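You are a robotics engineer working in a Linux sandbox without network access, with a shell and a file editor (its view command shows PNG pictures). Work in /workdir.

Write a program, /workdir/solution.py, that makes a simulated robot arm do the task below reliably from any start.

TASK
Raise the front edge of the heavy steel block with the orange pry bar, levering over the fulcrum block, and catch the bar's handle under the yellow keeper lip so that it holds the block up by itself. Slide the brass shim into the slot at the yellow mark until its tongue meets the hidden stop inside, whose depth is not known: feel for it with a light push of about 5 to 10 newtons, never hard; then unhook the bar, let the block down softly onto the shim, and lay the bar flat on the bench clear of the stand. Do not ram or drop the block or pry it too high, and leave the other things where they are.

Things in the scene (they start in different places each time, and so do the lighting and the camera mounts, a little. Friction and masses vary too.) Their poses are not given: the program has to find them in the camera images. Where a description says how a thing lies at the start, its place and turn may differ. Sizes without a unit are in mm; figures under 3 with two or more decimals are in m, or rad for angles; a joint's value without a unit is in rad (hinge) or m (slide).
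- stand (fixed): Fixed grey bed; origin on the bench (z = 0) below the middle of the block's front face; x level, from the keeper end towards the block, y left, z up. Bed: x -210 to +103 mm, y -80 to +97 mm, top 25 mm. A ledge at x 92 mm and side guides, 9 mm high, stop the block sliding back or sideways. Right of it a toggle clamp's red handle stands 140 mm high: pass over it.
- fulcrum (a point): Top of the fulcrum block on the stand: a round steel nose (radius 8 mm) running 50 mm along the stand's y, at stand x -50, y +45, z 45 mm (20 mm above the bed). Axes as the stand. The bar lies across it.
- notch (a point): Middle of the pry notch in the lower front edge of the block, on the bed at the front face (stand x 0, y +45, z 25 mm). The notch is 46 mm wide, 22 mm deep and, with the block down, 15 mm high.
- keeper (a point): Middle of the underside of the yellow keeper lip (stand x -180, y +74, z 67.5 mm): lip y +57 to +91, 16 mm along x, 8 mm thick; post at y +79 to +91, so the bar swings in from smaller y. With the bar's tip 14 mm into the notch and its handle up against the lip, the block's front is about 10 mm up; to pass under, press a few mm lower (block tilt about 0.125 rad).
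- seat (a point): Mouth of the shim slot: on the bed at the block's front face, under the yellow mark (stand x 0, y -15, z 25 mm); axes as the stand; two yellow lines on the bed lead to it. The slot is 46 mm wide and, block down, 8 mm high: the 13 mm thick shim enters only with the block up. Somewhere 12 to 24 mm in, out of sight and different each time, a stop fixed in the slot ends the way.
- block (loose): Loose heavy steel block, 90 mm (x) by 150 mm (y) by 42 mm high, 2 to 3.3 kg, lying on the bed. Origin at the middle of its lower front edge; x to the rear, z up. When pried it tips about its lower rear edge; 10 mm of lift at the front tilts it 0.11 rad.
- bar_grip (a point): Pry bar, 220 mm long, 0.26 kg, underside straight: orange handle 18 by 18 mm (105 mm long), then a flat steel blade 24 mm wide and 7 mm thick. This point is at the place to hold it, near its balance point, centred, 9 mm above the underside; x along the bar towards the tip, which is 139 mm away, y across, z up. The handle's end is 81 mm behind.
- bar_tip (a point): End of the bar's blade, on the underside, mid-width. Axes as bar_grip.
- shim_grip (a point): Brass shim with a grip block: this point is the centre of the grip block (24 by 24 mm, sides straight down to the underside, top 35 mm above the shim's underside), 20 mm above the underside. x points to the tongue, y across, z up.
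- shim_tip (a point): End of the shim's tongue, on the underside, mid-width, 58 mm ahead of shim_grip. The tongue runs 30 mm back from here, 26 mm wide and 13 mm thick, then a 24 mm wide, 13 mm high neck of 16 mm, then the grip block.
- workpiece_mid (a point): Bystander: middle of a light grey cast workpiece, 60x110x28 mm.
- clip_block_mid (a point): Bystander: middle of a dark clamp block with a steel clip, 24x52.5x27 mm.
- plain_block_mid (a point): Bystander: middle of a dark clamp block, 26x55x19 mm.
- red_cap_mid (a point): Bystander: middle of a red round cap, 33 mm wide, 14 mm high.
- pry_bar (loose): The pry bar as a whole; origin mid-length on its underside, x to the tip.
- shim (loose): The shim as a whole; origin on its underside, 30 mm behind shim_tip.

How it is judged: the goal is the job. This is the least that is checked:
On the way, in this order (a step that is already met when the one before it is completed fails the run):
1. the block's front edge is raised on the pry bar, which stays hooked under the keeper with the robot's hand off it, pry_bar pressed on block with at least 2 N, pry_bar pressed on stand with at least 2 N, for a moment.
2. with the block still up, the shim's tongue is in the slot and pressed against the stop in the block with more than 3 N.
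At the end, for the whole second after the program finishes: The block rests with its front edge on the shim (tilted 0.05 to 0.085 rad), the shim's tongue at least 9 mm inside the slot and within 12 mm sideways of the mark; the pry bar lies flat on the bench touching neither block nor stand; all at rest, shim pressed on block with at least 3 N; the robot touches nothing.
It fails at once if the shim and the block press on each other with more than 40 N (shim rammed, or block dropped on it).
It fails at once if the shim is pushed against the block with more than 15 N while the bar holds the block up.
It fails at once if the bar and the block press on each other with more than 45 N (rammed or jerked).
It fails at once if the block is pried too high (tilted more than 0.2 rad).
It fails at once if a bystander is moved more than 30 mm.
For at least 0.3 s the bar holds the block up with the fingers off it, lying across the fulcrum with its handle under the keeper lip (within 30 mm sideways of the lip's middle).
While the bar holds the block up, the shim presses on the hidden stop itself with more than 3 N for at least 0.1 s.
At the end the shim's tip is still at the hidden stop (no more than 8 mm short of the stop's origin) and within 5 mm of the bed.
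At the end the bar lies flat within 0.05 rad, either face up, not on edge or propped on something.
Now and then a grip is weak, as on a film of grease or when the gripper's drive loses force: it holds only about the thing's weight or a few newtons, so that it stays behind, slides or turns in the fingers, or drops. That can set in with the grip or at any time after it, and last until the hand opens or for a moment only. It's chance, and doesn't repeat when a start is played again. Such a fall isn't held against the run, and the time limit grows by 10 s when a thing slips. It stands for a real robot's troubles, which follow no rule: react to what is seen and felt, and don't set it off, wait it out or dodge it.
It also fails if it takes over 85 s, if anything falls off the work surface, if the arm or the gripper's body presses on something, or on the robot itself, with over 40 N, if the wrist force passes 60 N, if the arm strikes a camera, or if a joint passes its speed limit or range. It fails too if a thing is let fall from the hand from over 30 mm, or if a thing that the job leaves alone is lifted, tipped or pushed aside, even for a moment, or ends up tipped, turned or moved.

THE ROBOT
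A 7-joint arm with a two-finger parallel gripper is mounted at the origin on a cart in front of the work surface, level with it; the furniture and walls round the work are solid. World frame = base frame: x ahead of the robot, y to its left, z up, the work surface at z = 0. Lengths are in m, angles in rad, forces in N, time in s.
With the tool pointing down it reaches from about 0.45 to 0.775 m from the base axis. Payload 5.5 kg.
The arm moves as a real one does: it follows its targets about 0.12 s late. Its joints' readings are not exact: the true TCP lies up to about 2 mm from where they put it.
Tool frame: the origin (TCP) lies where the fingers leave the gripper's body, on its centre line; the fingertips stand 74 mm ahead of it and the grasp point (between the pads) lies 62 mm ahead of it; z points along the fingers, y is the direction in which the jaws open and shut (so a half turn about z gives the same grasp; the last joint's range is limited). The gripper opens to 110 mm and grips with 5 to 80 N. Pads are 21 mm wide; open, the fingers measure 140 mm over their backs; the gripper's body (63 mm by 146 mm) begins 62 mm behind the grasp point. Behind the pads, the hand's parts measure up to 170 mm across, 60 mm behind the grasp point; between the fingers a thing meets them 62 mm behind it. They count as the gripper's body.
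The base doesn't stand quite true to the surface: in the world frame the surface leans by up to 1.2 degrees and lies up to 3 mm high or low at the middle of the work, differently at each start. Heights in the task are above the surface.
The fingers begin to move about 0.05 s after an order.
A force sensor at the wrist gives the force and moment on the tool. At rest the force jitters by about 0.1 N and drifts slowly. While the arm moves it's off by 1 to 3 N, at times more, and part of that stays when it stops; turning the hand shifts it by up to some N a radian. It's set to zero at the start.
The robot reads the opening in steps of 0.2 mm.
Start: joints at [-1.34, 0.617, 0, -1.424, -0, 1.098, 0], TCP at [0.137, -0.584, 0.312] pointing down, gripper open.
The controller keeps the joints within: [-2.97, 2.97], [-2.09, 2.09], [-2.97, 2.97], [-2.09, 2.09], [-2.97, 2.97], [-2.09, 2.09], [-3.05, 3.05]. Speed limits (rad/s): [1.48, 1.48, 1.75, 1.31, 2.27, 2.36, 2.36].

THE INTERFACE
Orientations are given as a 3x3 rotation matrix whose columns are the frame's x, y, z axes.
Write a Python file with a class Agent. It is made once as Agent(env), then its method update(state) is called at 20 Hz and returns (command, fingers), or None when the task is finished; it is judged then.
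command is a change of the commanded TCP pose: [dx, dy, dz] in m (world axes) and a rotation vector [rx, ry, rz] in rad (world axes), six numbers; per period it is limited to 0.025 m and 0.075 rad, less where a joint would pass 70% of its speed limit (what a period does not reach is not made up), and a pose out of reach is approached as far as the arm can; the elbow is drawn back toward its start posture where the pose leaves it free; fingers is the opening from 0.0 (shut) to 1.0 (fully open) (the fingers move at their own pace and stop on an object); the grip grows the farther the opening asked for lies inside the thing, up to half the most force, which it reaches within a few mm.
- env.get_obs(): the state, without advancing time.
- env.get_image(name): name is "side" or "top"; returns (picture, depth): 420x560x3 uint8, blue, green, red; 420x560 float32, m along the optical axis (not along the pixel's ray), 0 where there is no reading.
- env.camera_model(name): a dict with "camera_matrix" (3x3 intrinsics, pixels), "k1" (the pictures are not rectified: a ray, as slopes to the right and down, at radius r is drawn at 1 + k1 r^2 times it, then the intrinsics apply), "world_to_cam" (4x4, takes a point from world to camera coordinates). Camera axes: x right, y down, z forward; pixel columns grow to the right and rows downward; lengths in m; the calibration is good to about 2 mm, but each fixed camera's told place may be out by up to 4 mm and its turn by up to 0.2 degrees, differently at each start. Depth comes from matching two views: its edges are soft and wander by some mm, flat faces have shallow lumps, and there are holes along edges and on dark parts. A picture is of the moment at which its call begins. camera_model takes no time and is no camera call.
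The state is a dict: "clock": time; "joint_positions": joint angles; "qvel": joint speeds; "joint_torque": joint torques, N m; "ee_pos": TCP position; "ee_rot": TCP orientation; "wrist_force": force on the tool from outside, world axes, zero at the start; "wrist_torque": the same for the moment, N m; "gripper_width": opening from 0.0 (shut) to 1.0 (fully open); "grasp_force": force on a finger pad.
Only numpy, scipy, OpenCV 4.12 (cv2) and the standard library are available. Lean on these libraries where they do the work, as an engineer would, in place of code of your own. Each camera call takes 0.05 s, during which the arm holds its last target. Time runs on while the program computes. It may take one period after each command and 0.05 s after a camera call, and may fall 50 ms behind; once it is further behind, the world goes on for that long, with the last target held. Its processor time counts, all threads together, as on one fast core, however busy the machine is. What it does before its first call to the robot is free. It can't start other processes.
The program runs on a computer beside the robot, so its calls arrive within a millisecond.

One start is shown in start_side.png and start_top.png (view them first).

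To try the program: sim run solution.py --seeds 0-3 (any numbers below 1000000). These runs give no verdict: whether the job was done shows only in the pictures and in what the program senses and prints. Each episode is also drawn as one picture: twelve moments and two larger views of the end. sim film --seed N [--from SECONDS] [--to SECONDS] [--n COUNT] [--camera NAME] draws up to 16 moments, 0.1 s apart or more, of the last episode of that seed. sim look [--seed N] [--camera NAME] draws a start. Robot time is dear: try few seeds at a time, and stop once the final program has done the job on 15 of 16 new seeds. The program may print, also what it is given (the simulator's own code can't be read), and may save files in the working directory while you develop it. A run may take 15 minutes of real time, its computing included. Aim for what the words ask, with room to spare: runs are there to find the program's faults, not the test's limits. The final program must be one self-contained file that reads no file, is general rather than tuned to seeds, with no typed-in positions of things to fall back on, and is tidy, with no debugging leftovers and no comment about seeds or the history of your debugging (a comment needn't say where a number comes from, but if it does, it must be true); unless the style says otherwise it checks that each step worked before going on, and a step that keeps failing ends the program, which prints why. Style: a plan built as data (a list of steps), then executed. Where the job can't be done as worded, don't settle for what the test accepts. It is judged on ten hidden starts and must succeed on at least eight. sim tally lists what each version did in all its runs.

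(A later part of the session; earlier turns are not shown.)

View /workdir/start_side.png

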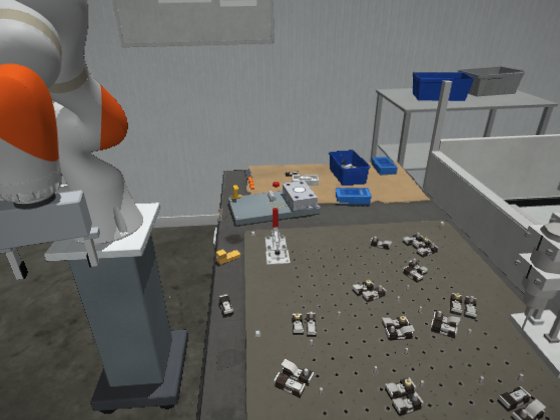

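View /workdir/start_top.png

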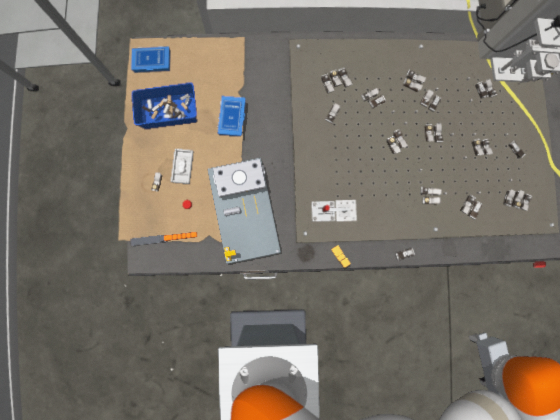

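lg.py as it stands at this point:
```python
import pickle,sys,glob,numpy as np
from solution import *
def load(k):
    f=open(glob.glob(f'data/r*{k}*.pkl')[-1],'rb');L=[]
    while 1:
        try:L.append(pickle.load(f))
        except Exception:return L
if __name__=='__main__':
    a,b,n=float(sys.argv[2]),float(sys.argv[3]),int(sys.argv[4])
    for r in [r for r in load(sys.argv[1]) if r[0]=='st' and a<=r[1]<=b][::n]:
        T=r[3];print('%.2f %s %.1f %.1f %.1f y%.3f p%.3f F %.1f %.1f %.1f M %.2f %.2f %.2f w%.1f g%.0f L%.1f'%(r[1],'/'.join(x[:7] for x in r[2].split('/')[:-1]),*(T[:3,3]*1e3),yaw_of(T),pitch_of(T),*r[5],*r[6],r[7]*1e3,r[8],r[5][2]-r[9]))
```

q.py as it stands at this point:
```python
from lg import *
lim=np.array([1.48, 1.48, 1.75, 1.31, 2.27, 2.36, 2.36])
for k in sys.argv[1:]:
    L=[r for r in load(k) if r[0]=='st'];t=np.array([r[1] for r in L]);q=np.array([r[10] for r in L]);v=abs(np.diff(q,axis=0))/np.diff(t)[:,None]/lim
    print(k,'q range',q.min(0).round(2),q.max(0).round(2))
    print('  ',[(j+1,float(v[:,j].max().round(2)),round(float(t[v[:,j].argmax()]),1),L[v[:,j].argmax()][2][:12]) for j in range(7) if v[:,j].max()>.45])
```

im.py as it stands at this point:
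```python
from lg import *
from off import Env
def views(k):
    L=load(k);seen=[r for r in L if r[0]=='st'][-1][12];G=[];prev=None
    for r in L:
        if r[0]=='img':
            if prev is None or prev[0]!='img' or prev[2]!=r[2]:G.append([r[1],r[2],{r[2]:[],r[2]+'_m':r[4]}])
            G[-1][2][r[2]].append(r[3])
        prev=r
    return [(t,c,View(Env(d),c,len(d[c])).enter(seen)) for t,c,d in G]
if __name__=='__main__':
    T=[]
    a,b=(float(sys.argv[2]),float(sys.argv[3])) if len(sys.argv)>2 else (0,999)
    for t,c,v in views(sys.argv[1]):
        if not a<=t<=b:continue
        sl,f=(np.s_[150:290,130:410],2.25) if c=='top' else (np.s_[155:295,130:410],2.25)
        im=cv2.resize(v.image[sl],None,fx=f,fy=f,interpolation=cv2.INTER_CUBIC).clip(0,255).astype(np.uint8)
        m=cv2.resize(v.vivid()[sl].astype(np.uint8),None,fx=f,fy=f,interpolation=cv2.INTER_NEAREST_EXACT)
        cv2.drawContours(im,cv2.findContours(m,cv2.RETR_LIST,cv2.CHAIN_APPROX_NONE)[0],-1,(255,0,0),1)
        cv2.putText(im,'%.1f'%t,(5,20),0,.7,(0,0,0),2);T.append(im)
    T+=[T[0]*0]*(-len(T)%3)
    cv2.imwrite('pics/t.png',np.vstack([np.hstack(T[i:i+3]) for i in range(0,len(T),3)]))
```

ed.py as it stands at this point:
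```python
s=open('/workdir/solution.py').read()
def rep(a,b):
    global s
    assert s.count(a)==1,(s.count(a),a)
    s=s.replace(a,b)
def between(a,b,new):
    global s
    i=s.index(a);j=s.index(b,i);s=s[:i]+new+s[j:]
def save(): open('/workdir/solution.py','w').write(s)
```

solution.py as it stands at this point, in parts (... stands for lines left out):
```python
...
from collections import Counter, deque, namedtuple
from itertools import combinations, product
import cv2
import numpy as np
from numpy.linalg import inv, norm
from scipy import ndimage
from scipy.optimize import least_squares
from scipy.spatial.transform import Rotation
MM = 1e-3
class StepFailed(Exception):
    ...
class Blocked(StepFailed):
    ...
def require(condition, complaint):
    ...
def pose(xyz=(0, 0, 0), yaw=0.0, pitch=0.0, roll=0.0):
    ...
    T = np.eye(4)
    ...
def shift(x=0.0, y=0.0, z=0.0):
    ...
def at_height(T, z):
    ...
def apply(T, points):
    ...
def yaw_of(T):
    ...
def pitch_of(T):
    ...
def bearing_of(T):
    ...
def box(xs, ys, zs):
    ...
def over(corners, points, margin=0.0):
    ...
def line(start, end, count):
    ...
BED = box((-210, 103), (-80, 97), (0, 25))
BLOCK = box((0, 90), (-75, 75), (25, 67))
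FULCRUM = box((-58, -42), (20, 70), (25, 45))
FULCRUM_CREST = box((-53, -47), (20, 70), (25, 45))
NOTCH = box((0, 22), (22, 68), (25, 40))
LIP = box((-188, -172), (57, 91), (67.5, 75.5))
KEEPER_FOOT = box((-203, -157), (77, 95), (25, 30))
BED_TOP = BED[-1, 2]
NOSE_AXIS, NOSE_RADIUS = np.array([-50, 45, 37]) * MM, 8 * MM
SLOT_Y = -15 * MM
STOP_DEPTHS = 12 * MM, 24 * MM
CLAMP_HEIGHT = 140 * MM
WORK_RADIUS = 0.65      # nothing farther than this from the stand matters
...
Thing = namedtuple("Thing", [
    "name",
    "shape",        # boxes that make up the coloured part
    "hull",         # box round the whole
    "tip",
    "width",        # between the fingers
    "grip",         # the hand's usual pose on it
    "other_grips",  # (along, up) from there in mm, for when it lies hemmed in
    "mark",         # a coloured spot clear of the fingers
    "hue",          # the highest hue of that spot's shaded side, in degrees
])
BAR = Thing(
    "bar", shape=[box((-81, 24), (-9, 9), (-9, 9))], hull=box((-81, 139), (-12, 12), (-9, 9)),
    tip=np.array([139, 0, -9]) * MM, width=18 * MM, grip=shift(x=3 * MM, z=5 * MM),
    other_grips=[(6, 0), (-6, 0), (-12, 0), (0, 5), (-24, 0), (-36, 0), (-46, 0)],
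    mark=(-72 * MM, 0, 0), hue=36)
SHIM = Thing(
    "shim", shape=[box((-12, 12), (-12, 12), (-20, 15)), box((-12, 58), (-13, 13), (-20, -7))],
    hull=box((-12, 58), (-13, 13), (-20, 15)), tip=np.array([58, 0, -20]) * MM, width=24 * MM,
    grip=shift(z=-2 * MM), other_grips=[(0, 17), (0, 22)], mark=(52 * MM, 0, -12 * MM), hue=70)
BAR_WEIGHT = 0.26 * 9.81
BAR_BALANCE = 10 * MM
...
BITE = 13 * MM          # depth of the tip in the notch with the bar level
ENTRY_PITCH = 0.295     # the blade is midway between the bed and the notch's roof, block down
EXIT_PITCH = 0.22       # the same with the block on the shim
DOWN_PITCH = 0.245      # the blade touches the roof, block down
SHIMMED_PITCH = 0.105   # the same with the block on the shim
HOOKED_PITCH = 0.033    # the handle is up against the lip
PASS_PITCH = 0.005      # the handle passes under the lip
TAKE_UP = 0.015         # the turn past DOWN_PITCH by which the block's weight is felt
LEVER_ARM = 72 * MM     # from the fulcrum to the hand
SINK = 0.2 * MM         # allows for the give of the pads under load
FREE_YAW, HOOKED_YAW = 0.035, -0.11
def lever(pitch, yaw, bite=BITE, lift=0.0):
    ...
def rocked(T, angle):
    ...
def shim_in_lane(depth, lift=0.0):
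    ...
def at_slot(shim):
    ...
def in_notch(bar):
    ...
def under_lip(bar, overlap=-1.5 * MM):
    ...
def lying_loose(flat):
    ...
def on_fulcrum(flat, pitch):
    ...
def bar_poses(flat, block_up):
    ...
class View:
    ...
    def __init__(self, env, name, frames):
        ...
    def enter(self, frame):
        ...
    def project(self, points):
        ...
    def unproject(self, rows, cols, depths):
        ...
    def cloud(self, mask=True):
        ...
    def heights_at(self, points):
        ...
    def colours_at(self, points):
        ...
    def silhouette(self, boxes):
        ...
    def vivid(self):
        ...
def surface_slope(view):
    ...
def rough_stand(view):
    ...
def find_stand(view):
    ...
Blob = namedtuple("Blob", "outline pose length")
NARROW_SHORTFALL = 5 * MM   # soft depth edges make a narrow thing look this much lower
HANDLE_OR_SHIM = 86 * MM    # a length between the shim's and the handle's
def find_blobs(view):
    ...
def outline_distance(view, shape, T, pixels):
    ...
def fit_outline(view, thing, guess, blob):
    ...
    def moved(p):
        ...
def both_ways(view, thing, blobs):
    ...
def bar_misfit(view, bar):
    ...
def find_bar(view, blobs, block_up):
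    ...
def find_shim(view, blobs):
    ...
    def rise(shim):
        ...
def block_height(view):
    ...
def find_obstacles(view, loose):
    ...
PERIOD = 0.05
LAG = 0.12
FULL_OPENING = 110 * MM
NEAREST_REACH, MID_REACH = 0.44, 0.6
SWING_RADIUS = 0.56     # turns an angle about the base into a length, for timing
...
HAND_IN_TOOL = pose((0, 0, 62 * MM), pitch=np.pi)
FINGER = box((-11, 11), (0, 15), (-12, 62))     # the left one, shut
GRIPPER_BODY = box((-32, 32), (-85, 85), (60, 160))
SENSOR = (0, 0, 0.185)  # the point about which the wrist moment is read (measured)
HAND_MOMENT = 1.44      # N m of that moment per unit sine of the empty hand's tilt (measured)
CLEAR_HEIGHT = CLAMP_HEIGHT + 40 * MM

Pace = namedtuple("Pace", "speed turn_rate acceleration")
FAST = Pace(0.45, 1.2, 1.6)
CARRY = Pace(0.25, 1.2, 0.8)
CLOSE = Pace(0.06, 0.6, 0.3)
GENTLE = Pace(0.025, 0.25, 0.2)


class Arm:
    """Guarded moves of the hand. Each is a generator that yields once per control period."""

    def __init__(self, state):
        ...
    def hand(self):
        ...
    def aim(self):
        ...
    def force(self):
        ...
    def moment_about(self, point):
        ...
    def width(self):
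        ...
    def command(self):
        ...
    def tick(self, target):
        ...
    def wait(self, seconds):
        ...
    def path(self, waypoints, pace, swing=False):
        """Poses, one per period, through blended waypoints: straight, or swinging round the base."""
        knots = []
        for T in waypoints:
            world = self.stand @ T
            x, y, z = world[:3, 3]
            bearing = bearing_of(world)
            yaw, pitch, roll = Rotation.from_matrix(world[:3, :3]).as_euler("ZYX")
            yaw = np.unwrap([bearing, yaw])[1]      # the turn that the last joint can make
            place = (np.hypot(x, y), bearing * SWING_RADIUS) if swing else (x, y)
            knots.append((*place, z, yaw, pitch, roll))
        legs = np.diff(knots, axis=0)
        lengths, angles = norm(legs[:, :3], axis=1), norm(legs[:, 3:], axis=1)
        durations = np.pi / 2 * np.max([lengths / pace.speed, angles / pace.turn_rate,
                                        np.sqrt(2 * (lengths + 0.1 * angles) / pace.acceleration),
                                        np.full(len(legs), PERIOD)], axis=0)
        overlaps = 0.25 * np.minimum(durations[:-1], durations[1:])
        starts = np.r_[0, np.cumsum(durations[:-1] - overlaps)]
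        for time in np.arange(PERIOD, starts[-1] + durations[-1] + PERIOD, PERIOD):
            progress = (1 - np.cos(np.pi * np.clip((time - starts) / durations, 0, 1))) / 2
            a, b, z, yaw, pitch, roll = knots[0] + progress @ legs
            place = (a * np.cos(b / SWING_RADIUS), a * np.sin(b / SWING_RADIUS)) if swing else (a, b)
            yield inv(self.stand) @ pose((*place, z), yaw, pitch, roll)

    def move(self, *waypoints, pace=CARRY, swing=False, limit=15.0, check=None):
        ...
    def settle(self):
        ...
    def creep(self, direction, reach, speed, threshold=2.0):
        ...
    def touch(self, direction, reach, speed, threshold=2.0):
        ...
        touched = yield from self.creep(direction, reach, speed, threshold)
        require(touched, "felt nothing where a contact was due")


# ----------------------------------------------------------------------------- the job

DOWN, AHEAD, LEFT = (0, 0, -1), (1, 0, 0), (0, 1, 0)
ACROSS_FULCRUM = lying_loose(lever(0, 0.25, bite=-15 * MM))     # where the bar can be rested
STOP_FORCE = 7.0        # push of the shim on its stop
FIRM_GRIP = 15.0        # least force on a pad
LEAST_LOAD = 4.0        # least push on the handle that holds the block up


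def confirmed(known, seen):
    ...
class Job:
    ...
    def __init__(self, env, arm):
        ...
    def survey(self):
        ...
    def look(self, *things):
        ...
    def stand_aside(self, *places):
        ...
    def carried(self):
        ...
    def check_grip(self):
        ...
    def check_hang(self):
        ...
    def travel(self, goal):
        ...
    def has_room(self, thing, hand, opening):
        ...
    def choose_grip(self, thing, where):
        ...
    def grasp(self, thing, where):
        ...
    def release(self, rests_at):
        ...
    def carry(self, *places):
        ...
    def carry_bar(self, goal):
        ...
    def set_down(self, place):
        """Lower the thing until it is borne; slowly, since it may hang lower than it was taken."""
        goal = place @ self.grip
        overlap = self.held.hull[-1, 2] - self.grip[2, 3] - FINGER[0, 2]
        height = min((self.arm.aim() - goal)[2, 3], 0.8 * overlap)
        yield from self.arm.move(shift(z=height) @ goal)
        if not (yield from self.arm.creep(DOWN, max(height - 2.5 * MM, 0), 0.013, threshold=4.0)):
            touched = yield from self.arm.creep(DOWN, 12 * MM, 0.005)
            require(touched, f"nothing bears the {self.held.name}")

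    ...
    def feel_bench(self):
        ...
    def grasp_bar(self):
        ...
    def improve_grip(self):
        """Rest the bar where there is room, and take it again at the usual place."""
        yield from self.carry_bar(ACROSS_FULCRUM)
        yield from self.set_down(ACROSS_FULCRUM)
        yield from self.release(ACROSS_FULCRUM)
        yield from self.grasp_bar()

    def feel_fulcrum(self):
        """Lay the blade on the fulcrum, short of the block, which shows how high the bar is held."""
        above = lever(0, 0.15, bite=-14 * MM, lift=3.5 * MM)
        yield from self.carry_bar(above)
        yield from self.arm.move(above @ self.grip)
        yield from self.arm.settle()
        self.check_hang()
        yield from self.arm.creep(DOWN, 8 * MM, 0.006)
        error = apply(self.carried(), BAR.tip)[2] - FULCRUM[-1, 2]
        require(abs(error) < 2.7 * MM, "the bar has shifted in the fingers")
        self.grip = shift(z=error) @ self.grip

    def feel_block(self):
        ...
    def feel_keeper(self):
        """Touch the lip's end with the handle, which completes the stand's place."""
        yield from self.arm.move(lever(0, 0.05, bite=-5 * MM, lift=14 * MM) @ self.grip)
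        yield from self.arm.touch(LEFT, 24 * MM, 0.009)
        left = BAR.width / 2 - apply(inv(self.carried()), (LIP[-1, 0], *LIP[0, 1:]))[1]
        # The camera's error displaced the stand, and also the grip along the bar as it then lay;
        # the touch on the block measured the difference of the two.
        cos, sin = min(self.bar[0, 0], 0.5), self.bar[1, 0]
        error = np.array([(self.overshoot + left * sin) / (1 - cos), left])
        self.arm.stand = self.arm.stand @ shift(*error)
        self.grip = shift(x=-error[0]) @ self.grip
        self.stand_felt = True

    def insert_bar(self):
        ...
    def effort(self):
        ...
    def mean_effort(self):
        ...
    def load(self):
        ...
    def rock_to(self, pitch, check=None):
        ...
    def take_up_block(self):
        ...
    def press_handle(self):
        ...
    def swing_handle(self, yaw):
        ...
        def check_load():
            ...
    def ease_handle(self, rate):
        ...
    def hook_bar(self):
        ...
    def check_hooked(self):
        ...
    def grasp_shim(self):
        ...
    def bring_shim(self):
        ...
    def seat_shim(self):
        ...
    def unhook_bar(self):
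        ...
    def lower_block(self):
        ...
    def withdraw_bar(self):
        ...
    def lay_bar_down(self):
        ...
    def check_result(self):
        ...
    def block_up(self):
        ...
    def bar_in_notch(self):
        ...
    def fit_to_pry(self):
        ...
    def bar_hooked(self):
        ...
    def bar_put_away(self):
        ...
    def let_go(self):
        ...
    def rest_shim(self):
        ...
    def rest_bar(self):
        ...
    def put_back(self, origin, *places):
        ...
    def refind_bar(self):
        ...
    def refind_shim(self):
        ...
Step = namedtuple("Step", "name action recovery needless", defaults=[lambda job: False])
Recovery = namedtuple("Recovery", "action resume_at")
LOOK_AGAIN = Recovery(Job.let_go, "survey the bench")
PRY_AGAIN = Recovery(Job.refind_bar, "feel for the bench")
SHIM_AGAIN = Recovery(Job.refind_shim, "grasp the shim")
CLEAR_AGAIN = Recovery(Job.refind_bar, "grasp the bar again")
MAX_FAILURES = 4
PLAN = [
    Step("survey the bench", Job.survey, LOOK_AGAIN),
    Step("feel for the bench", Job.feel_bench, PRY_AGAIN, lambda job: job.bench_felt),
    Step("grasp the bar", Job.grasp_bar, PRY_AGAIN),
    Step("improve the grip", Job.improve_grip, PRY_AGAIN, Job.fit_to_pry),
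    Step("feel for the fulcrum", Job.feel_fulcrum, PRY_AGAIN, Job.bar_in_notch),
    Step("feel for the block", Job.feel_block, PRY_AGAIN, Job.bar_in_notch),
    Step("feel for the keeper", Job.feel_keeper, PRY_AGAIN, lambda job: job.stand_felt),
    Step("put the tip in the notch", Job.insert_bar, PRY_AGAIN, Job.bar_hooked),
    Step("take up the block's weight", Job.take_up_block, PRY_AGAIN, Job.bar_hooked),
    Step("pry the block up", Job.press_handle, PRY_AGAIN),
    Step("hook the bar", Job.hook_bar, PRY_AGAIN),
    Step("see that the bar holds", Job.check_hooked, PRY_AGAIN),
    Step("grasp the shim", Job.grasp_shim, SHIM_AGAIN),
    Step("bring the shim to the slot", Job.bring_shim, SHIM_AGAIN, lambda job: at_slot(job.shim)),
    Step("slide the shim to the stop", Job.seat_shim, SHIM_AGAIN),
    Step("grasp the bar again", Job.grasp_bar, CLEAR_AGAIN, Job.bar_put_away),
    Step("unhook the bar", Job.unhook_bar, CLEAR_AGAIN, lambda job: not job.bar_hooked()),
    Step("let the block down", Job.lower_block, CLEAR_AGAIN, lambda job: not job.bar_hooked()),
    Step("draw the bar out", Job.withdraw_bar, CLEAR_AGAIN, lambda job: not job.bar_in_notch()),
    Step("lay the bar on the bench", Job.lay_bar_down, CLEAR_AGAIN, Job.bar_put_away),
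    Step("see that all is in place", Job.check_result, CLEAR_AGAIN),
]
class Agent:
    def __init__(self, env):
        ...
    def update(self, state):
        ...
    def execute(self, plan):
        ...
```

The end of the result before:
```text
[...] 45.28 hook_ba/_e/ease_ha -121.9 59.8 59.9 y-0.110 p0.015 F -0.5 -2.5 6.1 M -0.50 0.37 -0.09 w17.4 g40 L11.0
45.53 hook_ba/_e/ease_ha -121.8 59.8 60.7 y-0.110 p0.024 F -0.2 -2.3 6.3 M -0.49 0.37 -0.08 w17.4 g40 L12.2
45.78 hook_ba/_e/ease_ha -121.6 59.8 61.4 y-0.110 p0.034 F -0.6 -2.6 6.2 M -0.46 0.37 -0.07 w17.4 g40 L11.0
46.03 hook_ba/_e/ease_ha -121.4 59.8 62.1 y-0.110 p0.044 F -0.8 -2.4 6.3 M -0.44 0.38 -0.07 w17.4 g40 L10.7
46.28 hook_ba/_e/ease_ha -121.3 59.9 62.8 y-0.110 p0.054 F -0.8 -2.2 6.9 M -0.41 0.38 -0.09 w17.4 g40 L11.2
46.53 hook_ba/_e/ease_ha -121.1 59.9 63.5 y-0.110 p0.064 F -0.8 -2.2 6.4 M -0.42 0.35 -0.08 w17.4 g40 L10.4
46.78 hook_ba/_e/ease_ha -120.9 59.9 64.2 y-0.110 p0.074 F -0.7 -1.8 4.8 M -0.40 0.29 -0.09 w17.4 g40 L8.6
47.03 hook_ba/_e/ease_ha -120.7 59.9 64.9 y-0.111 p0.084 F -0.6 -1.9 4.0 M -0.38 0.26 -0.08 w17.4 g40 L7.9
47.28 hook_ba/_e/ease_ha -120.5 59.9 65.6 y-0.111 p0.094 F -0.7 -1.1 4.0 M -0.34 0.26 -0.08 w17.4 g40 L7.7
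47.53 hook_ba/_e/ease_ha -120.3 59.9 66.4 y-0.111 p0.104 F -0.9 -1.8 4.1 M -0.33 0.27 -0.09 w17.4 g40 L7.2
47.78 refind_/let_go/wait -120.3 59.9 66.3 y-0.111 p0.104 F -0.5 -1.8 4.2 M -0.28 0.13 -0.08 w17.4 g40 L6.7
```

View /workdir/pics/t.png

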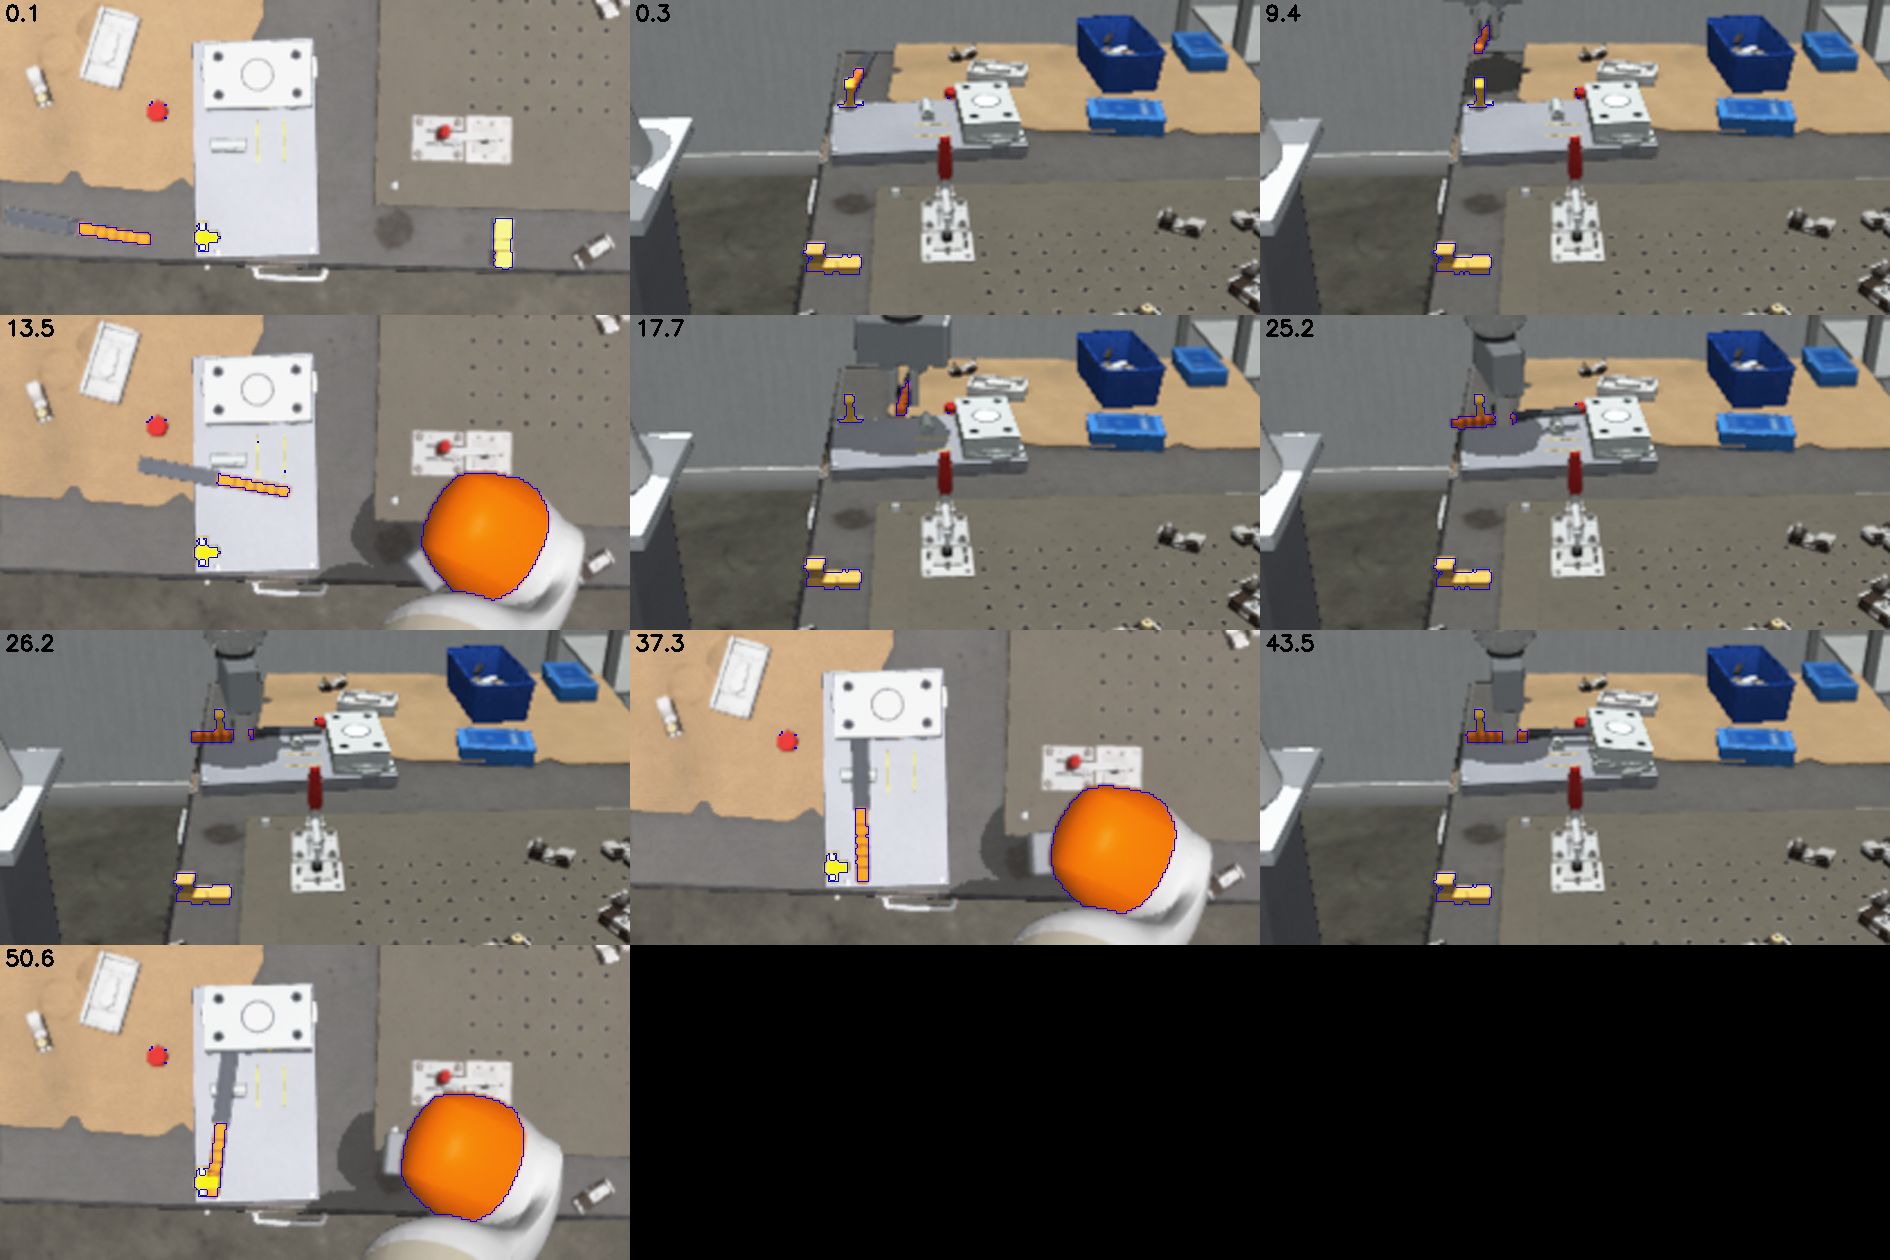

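```bash
cd /workdir; k=43699_12797; python3 lg.py $k 31.1 32.05 2; python3 lg.py $k 47.7 48.5 2; python3 q.py $k; python3 - <<'E'
from im import *
T=[]
for t,c,v in views('43699_12797'):
    if c=='top':
        X,Y=np.meshgrid(np.arange(.12,-.23,-.0005),np.arange(.11,-.1,-.0005),indexing='ij')
        im=v.colours_at(np.dstack([X,Y,X*0+.067])).astype(np.uint8);cv2.rectangle(im,(70,60),(370,240),(0,0,255));T.append(im)
S=[cv2.resize(v.image[170:226,215:335],None,fx=7,fy=7,interpolation=cv2.INTER_CUBIC).clip(0,255).astype(np.uint8) for t,c,v in views('43699_12797') if c=='side' and t>26]
cv2.imwrite('pics/t.png',np.vstack([np.hstack(T),np.hstack(S)]))
E
```

View /workdir/pics/t.png

```text
31.13 insert_/move -131.7 46.3 76.2 y0.045 p0.101 F -0.5 0.3 -2.2 M 0.00 -0.16 -0.01 w17.6 g40 L-2.1
31.23 insert_/move -130.2 44.8 78.2 y0.043 p0.152 F 0.5 1.0 -2.5 M 0.01 -0.27 -0.01 w17.6 g40 L-1.3
31.33 insert_/move -128.8 43.2 80.2 y0.041 p0.203 F 0.2 0.4 -1.5 M -0.01 -0.36 -0.01 w17.6 g40 L-1.4
31.43 insert_/move -127.6 41.9 81.8 y0.039 p0.246 F 0.1 -0.2 -1.7 M -0.02 -0.46 -0.03 w17.6 g40 L-1.6
31.53 insert_/move -126.6 41.0 83.1 y0.037 p0.276 F 1.0 0.4 0.8 M 0.17 -0.84 -0.00 w17.6 g40 L1.0
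31.63 insert_/wait -126.1 40.6 83.7 y0.037 p0.290 F 1.5 0.8 2.5 M 0.21 -1.02 0.02 w17.6 g40 L2.7
31.73 insert_/mean_ef/wait -126.0 40.6 83.9 y0.037 p0.293 F 1.8 0.8 2.4 M 0.28 -1.13 0.00 w17.6 g40 L2.5
31.83 insert_/mean_ef/wait -126.0 40.6 83.9 y0.037 p0.294 F 1.8 0.9 2.4 M 0.26 -1.17 -0.01 w17.6 g40 L2.5
31.93 insert_/move -126.0 40.6 83.9 y0.037 p0.294 F 1.7 0.7 2.3 M 0.25 -1.16 -0.00 w17.6 g40 L-2.6
32.03 insert_/move -126.0 40.6 83.9 y0.037 p0.294 F 1.2 0.8 2.6 M 0.25 -1.04 -0.00 w17.6 g40 L-2.2
47.73 refind_/let_go/wait -120.3 59.9 66.4 y-0.111 p0.105 F -0.4 -1.4 3.8 M -0.26 0.11 -0.09 w17.4 g40 L6.3
47.83 refind_/let_go/wait -120.3 59.9 66.3 y-0.111 p0.104 F -0.7 -1.6 4.1 M -0.29 0.17 -0.09 w17.4 g40 L6.7
47.93 refind_/let_go/rest_ba/move -120.3 59.9 66.3 y-0.111 p0.104 F -0.6 -1.7 4.4 M -0.31 0.19 -0.09 w17.4 g40 L7.3
48.03 refind_/let_go/rest_ba/_e/ease_ha -120.3 59.9 66.3 y-0.111 p0.104 F -0.6 -1.5 4.6 M -0.31 0.20 -0.10 w17.4 g40 L7.5
48.13 refind_/let_go/rest_ba/_e/ease_ha -120.3 59.9 66.3 y-0.111 p0.104 F -1.0 -1.9 4.5 M -0.33 0.19 -0.09 w17.4 g40 L6.4
48.23 refind_/let_go/release/wait -120.3 59.9 66.5 y-0.111 p0.109 F 0.4 -0.6 -8.9 M -0.13 -0.26 -0.11 w17.4 g40 L-5.3
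48.33 refind_/let_go/release/wait -120.3 60.0 66.3 y-0.111 p0.106 F -0.6 0.2 0.1 M 0.01 -0.15 -0.02 w23.1 g0 L-0.1
48.43 refind_/let_go/release/wait -120.3 60.0 66.3 y-0.111 p0.104 F -0.4 0.0 0.2 M 0.01 -0.16 -0.01 w26.6 g0 L0.2
43699_12797 q range [-1.34  0.43 -0.23 -2.09 -0.38  0.21 -1.23] [ 0.58  0.9   0.45 -1.42  0.27  1.1   0.49]
   [(1, 0.61, 51.6, 'grasp_bar/gr')]
Traceback (most recent call last):
  File "<stdin>", line 8, in <module>
ValueError: all the input array dimensions except for the concatenation axis must match exactly, but along dimension 1, the array at index 0 has size 1684 and the array at index 1 has size 1680
```

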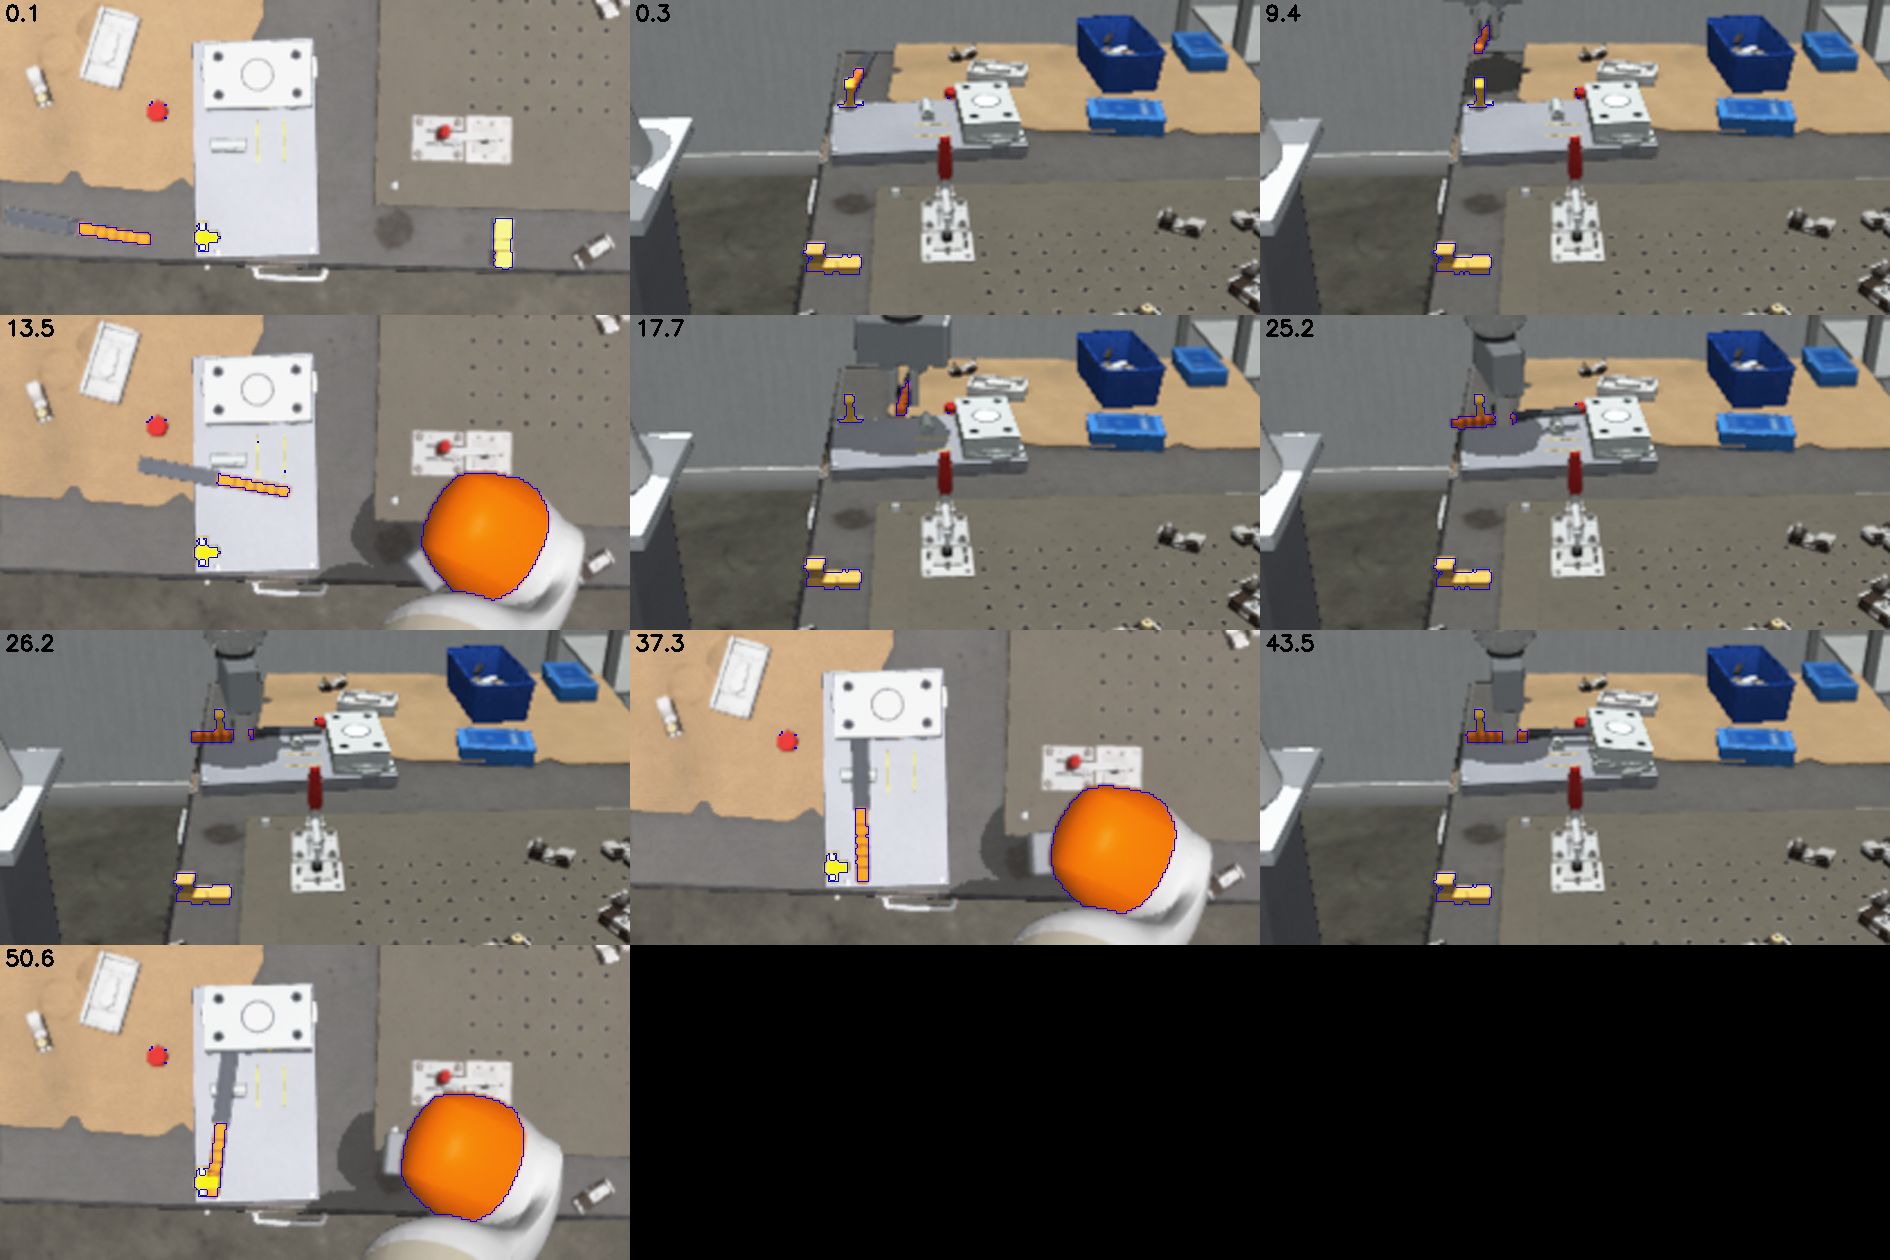

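```bash
cd /workdir; python3 - <<'E'
from ed import *
import ed
rep("ACROSS_FULCRUM = lying_loose(lever(0, 0.25, bite=-15 * MM))     # where the bar can be rested","# Where the bar can be rested: flat across the bed, between the keeper and the fulcrum.\nACROSS_BED = lying_loose(pose((-120 * MM, 15 * MM, 0), yaw=1.25))")
ed.s=ed.s.replace("ACROSS_FULCRUM","ACROSS_BED")
between("        # the touch on the block measured","        self.arm.stand = self.arm.stand @ shift(*error)",'''        # the touch on the block measured the difference of the two. The estimate is damped,
        # since that touch says little if the bar lay along the stand.
        cos, sin = self.bar[:2, 0]
        ahead = (self.overshoot + left * sin) * (1 - cos) / ((1 - cos) ** 2 + 0.2)
        ahead = np.clip(ahead, -7 * MM, 7 * MM)
''')
rep("shift(*error)","shift(ahead, left)");rep("shift(x=-error[0])","shift(x=-ahead)")
between("        durations = np.pi / 2","            a, b, z, yaw",'''        # Each leg has a trapezoid of speed, and starts a little before the last one has ended.
        spans = (lengths + 0.1 * angles) / pace.acceleration + PERIOD ** 2 / 4
        runs = np.max([lengths / pace.speed, angles / pace.turn_rate, np.sqrt(spans)], axis=0)
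        ramps = spans / runs
        durations = runs + ramps
        starts = np.r_[0, np.cumsum(durations[:-1] - 0.6 * np.minimum(ramps[:-1], ramps[1:]))]

        def ramped(time):
            return np.clip(time, 0, ramps) ** 2 / (2 * ramps) + np.maximum(time - ramps, 0)

        for time in np.arange(PERIOD, starts[-1] + durations[-1] + PERIOD, PERIOD):
            progress = (ramped(time - starts) - ramped(time - starts - runs)) / runs
''')
rep("FAST = Pace(0.45, 1.2, 1.6)","FAST = Pace(0.42, 0.9, 1.4)")
rep("CARRY = Pace(0.25, 1.2, 0.8)","CARRY = Pace(0.2, 1.0, 0.7)")
rep("CLOSE = Pace(0.06, 0.6, 0.3)","CLOSE = Pace(0.05, 0.5, 0.3)")
rep("GENTLE = Pace(0.025, 0.25, 0.2)","GENTLE = Pace(0.022, 0.22, 0.2)")
rep('''        yield from self.arm.move(shift(z=height) @ goal)
''','''        yield from self.arm.move(shift(z=height) @ goal)
        yield from self.arm.settle()
''')
rep('''2.7 * MM, "the bar has shifted in the fingers")''','''2.7 * MM, "the bar has shifted in the fingers, or is not face up")''')
save()
E
cat solution.py parts/devtail.py > dev.py; sim run dev.py --seeds 14-21 | grep -v "drawn\|printed"
```

```text
seed 14: stopped at 60.75 s: the program stopped with an error, or used up its computing time (60.75 s, 0.55 s of it while the program computed)
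  peaks (forces smoothed over 0.04 s; joint_speed as a share of its limit): {'wrist_N': 15.86, 'joint_speed': 0.64}
    Traceback (most recent call last):
      File "/workdir/dev.py", line 1165, in update
        r=super().update(st);g=s.run;names=[]
      File "/workdir/dev.py", line 1113, in update
        next(self.run)
        ~~~~^^^^^^^^^^
      File "/workdir/dev.py", line 1126, in execute
        yield from step.recovery.action(self.job)
      File "/workdir/dev.py", line 1059, in refind_bar
        self.look(BAR)
        ~~~~~~~~~^^^^^
      File "/workdir/dev.py", line 1155, in _l
        try:_look(s,*t)
            ~~~~~^^^^^^
      File "/workdir/dev.py", line 651, in look
        top = View(self.env, "top", 4).enter(self.seen_stand)
              ~~~~^^^^^^^^^^^^^^^^^^^^
      File "/workdir/dev.py", line 207, in __init__
        shots = [env.get_image(name) for _ in range(frames)]
                 ~~~~~~~~~~~~~^^^^^^
      File "/workdir/dev.py", line 1149, in get_image
        r=s.e.get_image(n);s.out(('img',s.e.get_obs()['clock'],n,r,s.e.camera_model(n)));return r
                           ~~~~~^^^^^^^^^^^^^^^^^^^^^^^^^^^^^^^^^^^^^^^^^^^^^^^^^^^^^^^^
      File "/workdir/dev.py", line 1163, in out
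        def out(s,r): s.f.write(_pk.dumps(r));s.f.flush()
                      ~~~~~~~~~^^^^^^^^^^^^^^
    OSError: [Errno 27] File too large
    log 04467_13040
       stand moved [-0.   0.   0.8] 
       stand moved [ 1.5 -5.1  0. ] grip x 7.1
       takeup borne 8.6 grip (7.1 0.0 4.4 y0.000 p-0.000)
       eased at 0.034 borne 13.8
       known (-124.8 60.3 56.5 y-0.110 p0.033) seen (-122.7 59.8 56.4 y-0.117 p0.033)
       tilt 0.114
       eased at 0.097 borne 12.9
       known (-119.0 272.1 9.0 y1.001 p-0.000) seen (-118.4 272.8 9.0 y0.995 p-0.000)
       tilt 0.074
    Could not see that all is in place: the shim is not to be seen. Trying again.
       at 55.95
       known (-119.0 272.1 9.0 y1.001 p-0.000) seen (-118.4 272.8 9.0 y0.995 p-0.000)
       tilt 0.079
       known (-119.0 272.1 9.0 y1.001 p-0.000) seen (-118.4 272.8 9.0 y0.995 p-0.000)
       tilt 0.069
    Could not see that all is in place: the shim is not to be seen. Trying again.
       at 57.75
       known (-119.0 272.1 9.0 y1.001 p-0.000) seen (-118.4 272.8 9.0 y0.995 p-0.000)
       tilt 0.067
       known (-119.0 272.1 9.0 y1.001 p-0.000) seen (-118.4 272.8 9.0 y0.995 p-0.000)
       tilt 0.083
    Could not see that all is in place: the shim is not to be seen. Trying again.
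       at 59.5
       tilt 0.083
seed 15: ran (4.73 s, 1.13 s of it while the program computed)
  peaks (forces smoothed over 0.04 s; joint_speed as a share of its limit): {'wrist_N': 0.05, 'joint_speed': 0.0}
    log 10991_13040
    Could not survey the bench: the shim is not to be seen. Trying again.
    Could not survey the bench: the shim is not to be seen. Trying again.
       stand moved [-0.  -0.1  0.2] 
    Could not survey the bench: the shim is not to be seen. Trying again.
       stand moved [ 0. -0.  0.] 
    Giving up: could not survey the bench: the shim is not to be seen.
       stand moved [-0.   0.1 -0.2] 
       let_go 0.0,  2.8
seed 16: stopped at 62.59 s: the program stopped with an error, or used up its computing time (62.59 s, 0.29 s of it while the program computed)
  peaks (forces smoothed over 0.04 s; joint_speed as a share of its limit): {'wrist_N': 15.33, 'joint_speed': 0.55}
    Traceback (most recent call last):
      File "/workdir/dev.py", line 1165, in update
        r=super().update(st);g=s.run;names=[]
      File "/workdir/dev.py", line 1113, in update
        next(self.run)
        ~~~~^^^^^^^^^^
      File "/workdir/dev.py", line 1126, in execute
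        yield from step.recovery.action(self.job)
      File "/workdir/dev.py", line 1059, in refind_bar
        self.look(BAR)
        ~~~~~~~~~^^^^^
      File "/workdir/dev.py", line 1155, in _l
        try:_look(s,*t)
            ~~~~~^^^^^^
      File "/workdir/dev.py", line 651, in look
        top = View(self.env, "top", 4).enter(self.seen_stand)
              ~~~~^^^^^^^^^^^^^^^^^^^^
      File "/workdir/dev.py", line 207, in __init__
        shots = [env.get_image(name) for _ in range(frames)]
                 ~~~~~~~~~~~~~^^^^^^
      File "/workdir/dev.py", line 1149, in get_image
        r=s.e.get_image(n);s.out(('img',s.e.get_obs()['clock'],n,r,s.e.camera_model(n)));return r
                           ~~~~~^^^^^^^^^^^^^^^^^^^^^^^^^^^^^^^^^^^^^^^^^^^^^^^^^^^^^^^^
      File "/workdir/dev.py", line 1163, in out
        def out(s,r): s.f.write(_pk.dumps(r));s.f.flush()
                      ~~~~~~~~~^^^^^^^^^^^^^^
    OSError: [Errno 27] File too large
    log 18344_13040
       stand moved [0.  0.  0.8] 
       stand moved [1.7 2.6 0. ] grip x 0.6
       takeup borne 8.0 grip (0.6 -0.0 4.1 y0.000 p-0.000)
       eased at 0.036 borne 11.8
       known (-124.8 60.3 56.5 y-0.110 p0.033) seen (-123.5 59.3 56.4 y-0.127 p0.033)
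       tilt 0.125
    Could not bring the shim to the slot: the grip on the shim has gone weak. Trying again.
       at 34.7417
       eased at 0.100 borne 11.6
       known (-115.8 228.5 9.0 y1.460 p-0.000) seen (-116.7 228.7 9.0 y1.472 p-0.000)
       tilt 0.070
    Could not see that all is in place: the shim is not to be seen. Trying again.
       at 58.2917
       known (-115.8 228.5 9.0 y1.460 p-0.000) seen (-116.5 228.7 9.0 y1.470 p-0.000)
       tilt 0.081
       known (-115.8 228.5 9.0 y1.460 p-0.000) seen (-116.7 228.7 9.0 y1.472 p-0.000)
       tilt 0.075
    Could not see that all is in place: the shim is not to be seen. Trying again.
       at 59.8917
       known (-115.8 228.5 9.0 y1.460 p-0.000) seen (-116.7 228.7 9.0 y1.472 p-0.000)
       tilt 0.060
       known (-115.8 228.5 9.0 y1.460 p-0.000) seen (-116.7 228.7 9.0 y1.472 p-0.000)
       tilt 0.053
    Could not see that all is in place: the shim is not to be seen. Trying again.
       at 61.4917
       tilt 0.053
seed 17: ran (50.95 s, 0.35 s of it while the program computed)
  peaks (forces smoothed over 0.04 s; joint_speed as a share of its limit): {'wrist_N': 27.06, 'joint_speed': 0.59}
    log 07814_13040
       stand moved [-0.   0.   1.3] 
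       stand moved [ 2.1 -2.8 -0. ] grip x 6.0
       takeup borne 8.0 grip (6.0 0.0 4.1 y-0.000 p-0.000)
       eased at 0.038 borne 10.8
       known (-124.8 60.3 56.5 y-0.110 p0.033) seen (-123.4 59.3 56.4 y-0.139 p0.033)
       tilt 0.115
    Could not slide the shim to the stop: met an unexpected force of 16 N. Trying again.
       at 44.9
       tilt 0.112
    Could not slide the shim to the stop: the shim is not to be seen. Trying again.
       tilt 0.112
    Could not slide the shim to the stop: the shim is not to be seen. Trying again.
       tilt 0.107
    Giving up: could not slide the shim to the stop: the shim is not to be seen.
       survey 0.0, feel_bench 0.8, grasp_bar 7.0, feel_fulcrum 8.0, feel_block 13.1, feel_keeper 16.0, insert_bar 17.9, take_up 20.1, press_handle 21.1, hook_bar 22.2, check_hooked 24.9, grasp_shim 26.7, bring_shim 29.2, seat_shim 34.5, refind_shim 44.9,  49.5
seed 18: ran (59.23 s, 0.33 s of it while the program computed)
  peaks (forces smoothed over 0.04 s; joint_speed as a share of its limit): {'wrist_N': 19.02, 'joint_speed': 0.53}
    log 04022_13063
       stand moved [-0.   0.  -0.5] 
       stand moved [-2.6 -4.6 -0. ] grip x 6.7
       takeup borne 8.0 grip (6.7 0.0 5.5 y0.000 p-0.001)
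       eased at 0.028 borne 11.7
       known (-124.9 60.3 56.5 y-0.110 p0.033) seen (-124.7 58.6 56.5 y-0.125 p0.033)
       tilt 0.113
       eased at 0.100 borne 11.5
       known (-128.9 248.2 9.0 y1.748 p-0.000) seen (-130.1 248.2 9.0 y1.732 p-0.000)
       known (-36.9 -16.0 45.0 y0.000 p0.000) seen (-35.8 -18.3 45.0 y0.053 p-0.000)
       tilt 0.062
    Done: the block rests on the shim and the bar lies on the bench.
       survey 0.0, feel_bench 0.7, grasp_bar 7.5, feel_fulcrum 8.5, feel_block 13.6, feel_keeper 16.1, insert_bar 17.8, take_up 20.0, press_handle 21.0, hook_bar 22.1, check_hooked 24.5, grasp_shim 26.7, bring_shim 29.2, seat_shim 35.3, grasp_bar 41.9, unhook_bar 44.7, lower_block 46.5, withdraw_bar 48.3, lay_bar_down 49.5, check_result 55.7,  57.7
seed 19: ran (56.87 s, 0.37 s of it while the program computed)
  peaks (forces smoothed over 0.04 s; joint_speed as a share of its limit): {'wrist_N': 17.08, 'joint_speed': 0.56}
    log 12494_13095
       stand moved [0.  0.  2.8] 
       stand moved [-1.1 -5.5  0. ] grip x 8.3
       takeup borne 6.3 grip (8.3 0.0 4.6 y0.000 p-0.001)
       eased at 0.034 borne 9.6
       known (-124.8 60.3 56.5 y-0.110 p0.033) seen (-123.6 60.7 56.4 y-0.151 p0.033)
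       tilt 0.115
       eased at 0.112 borne 9.3
       known (-151.3 231.7 9.0 y1.564 p-0.000) seen (-150.6 231.9 9.0 y1.558 p-0.000)
       known (-44.4 -16.0 45.0 y0.000 p-0.000) seen (-41.3 -16.2 45.0 y0.027 p-0.000)
       tilt 0.059
    Done: the block rests on the shim and the bar lies on the bench.
       survey 0.0, feel_bench 0.7, grasp_bar 6.6, feel_fulcrum 7.6, feel_block 12.7, feel_keeper 15.6, insert_bar 17.1, take_up 19.3, press_handle 20.4, hook_bar 21.5, check_hooked 24.0, grasp_shim 26.1, bring_shim 28.6, seat_shim 34.5, grasp_bar 39.6, unhook_bar 42.4, lower_block 44.2, withdraw_bar 46.2, lay_bar_down 47.3, check_result 53.3,  55.3
seed 20: ran (4.7 s, 1.1 s of it while the program computed)
  peaks (forces smoothed over 0.04 s; joint_speed as a share of its limit): {'wrist_N': 0.03, 'joint_speed': 0.0}
    log 31152_13101
    Could not survey the bench: the shim is not to be seen. Trying again.
    Could not survey the bench: the shim is not to be seen. Trying again.
       stand moved [ 0.1 -0.   0.1] 
    Could not survey the bench: the shim is not to be seen. Trying again.
       stand moved [-0. -0. -0.] 
    Giving up: could not survey the bench: the shim is not to be seen.
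       stand moved [-0.   0.  -0.1] 
       let_go 0.0,  2.8
seed 21: ran (57.62 s, 0.37 s of it while the program computed)
  peaks (forces smoothed over 0.04 s; joint_speed as a share of its limit): {'wrist_N': 23.33, 'joint_speed': 0.51}
    log 46057_13114
       stand moved [-0.   0.  -1.5] 
       stand moved [-2.3 -4.2 -0. ] grip x 6.8
       takeup borne 7.6 grip (6.8 0.0 4.9 y0.000 p-0.001)
       eased at 0.030 borne 10.0
       known (-124.9 60.3 56.5 y-0.110 p0.033) seen (-123.6 60.3 56.4 y-0.136 p0.033)
       tilt 0.134
       eased at 0.109 borne 10.2
       known (-211.3 273.1 9.0 y1.524 p-0.000) seen (-210.6 271.5 9.0 y1.519 p-0.000)
       known (-43.6 -16.0 45.0 y-0.000 p-0.000) seen (-41.0 -16.5 45.0 y-0.028 p-0.000)
       tilt 0.062
    Done: the block rests on the shim and the bar lies on the bench.
       survey 0.0, feel_bench 0.7, grasp_bar 7.5, feel_fulcrum 8.5, feel_block 13.7, feel_keeper 16.3, insert_bar 18.0, take_up 20.2, press_handle 21.2, hook_bar 22.3, check_hooked 24.8, grasp_shim 26.9, bring_shim 29.4, seat_shim 35.4, grasp_bar 40.3, unhook_bar 43.1, lower_block 44.9, withdraw_bar 46.9, lay_bar_down 48.0, check_result 54.2,  56.1
8 run
```

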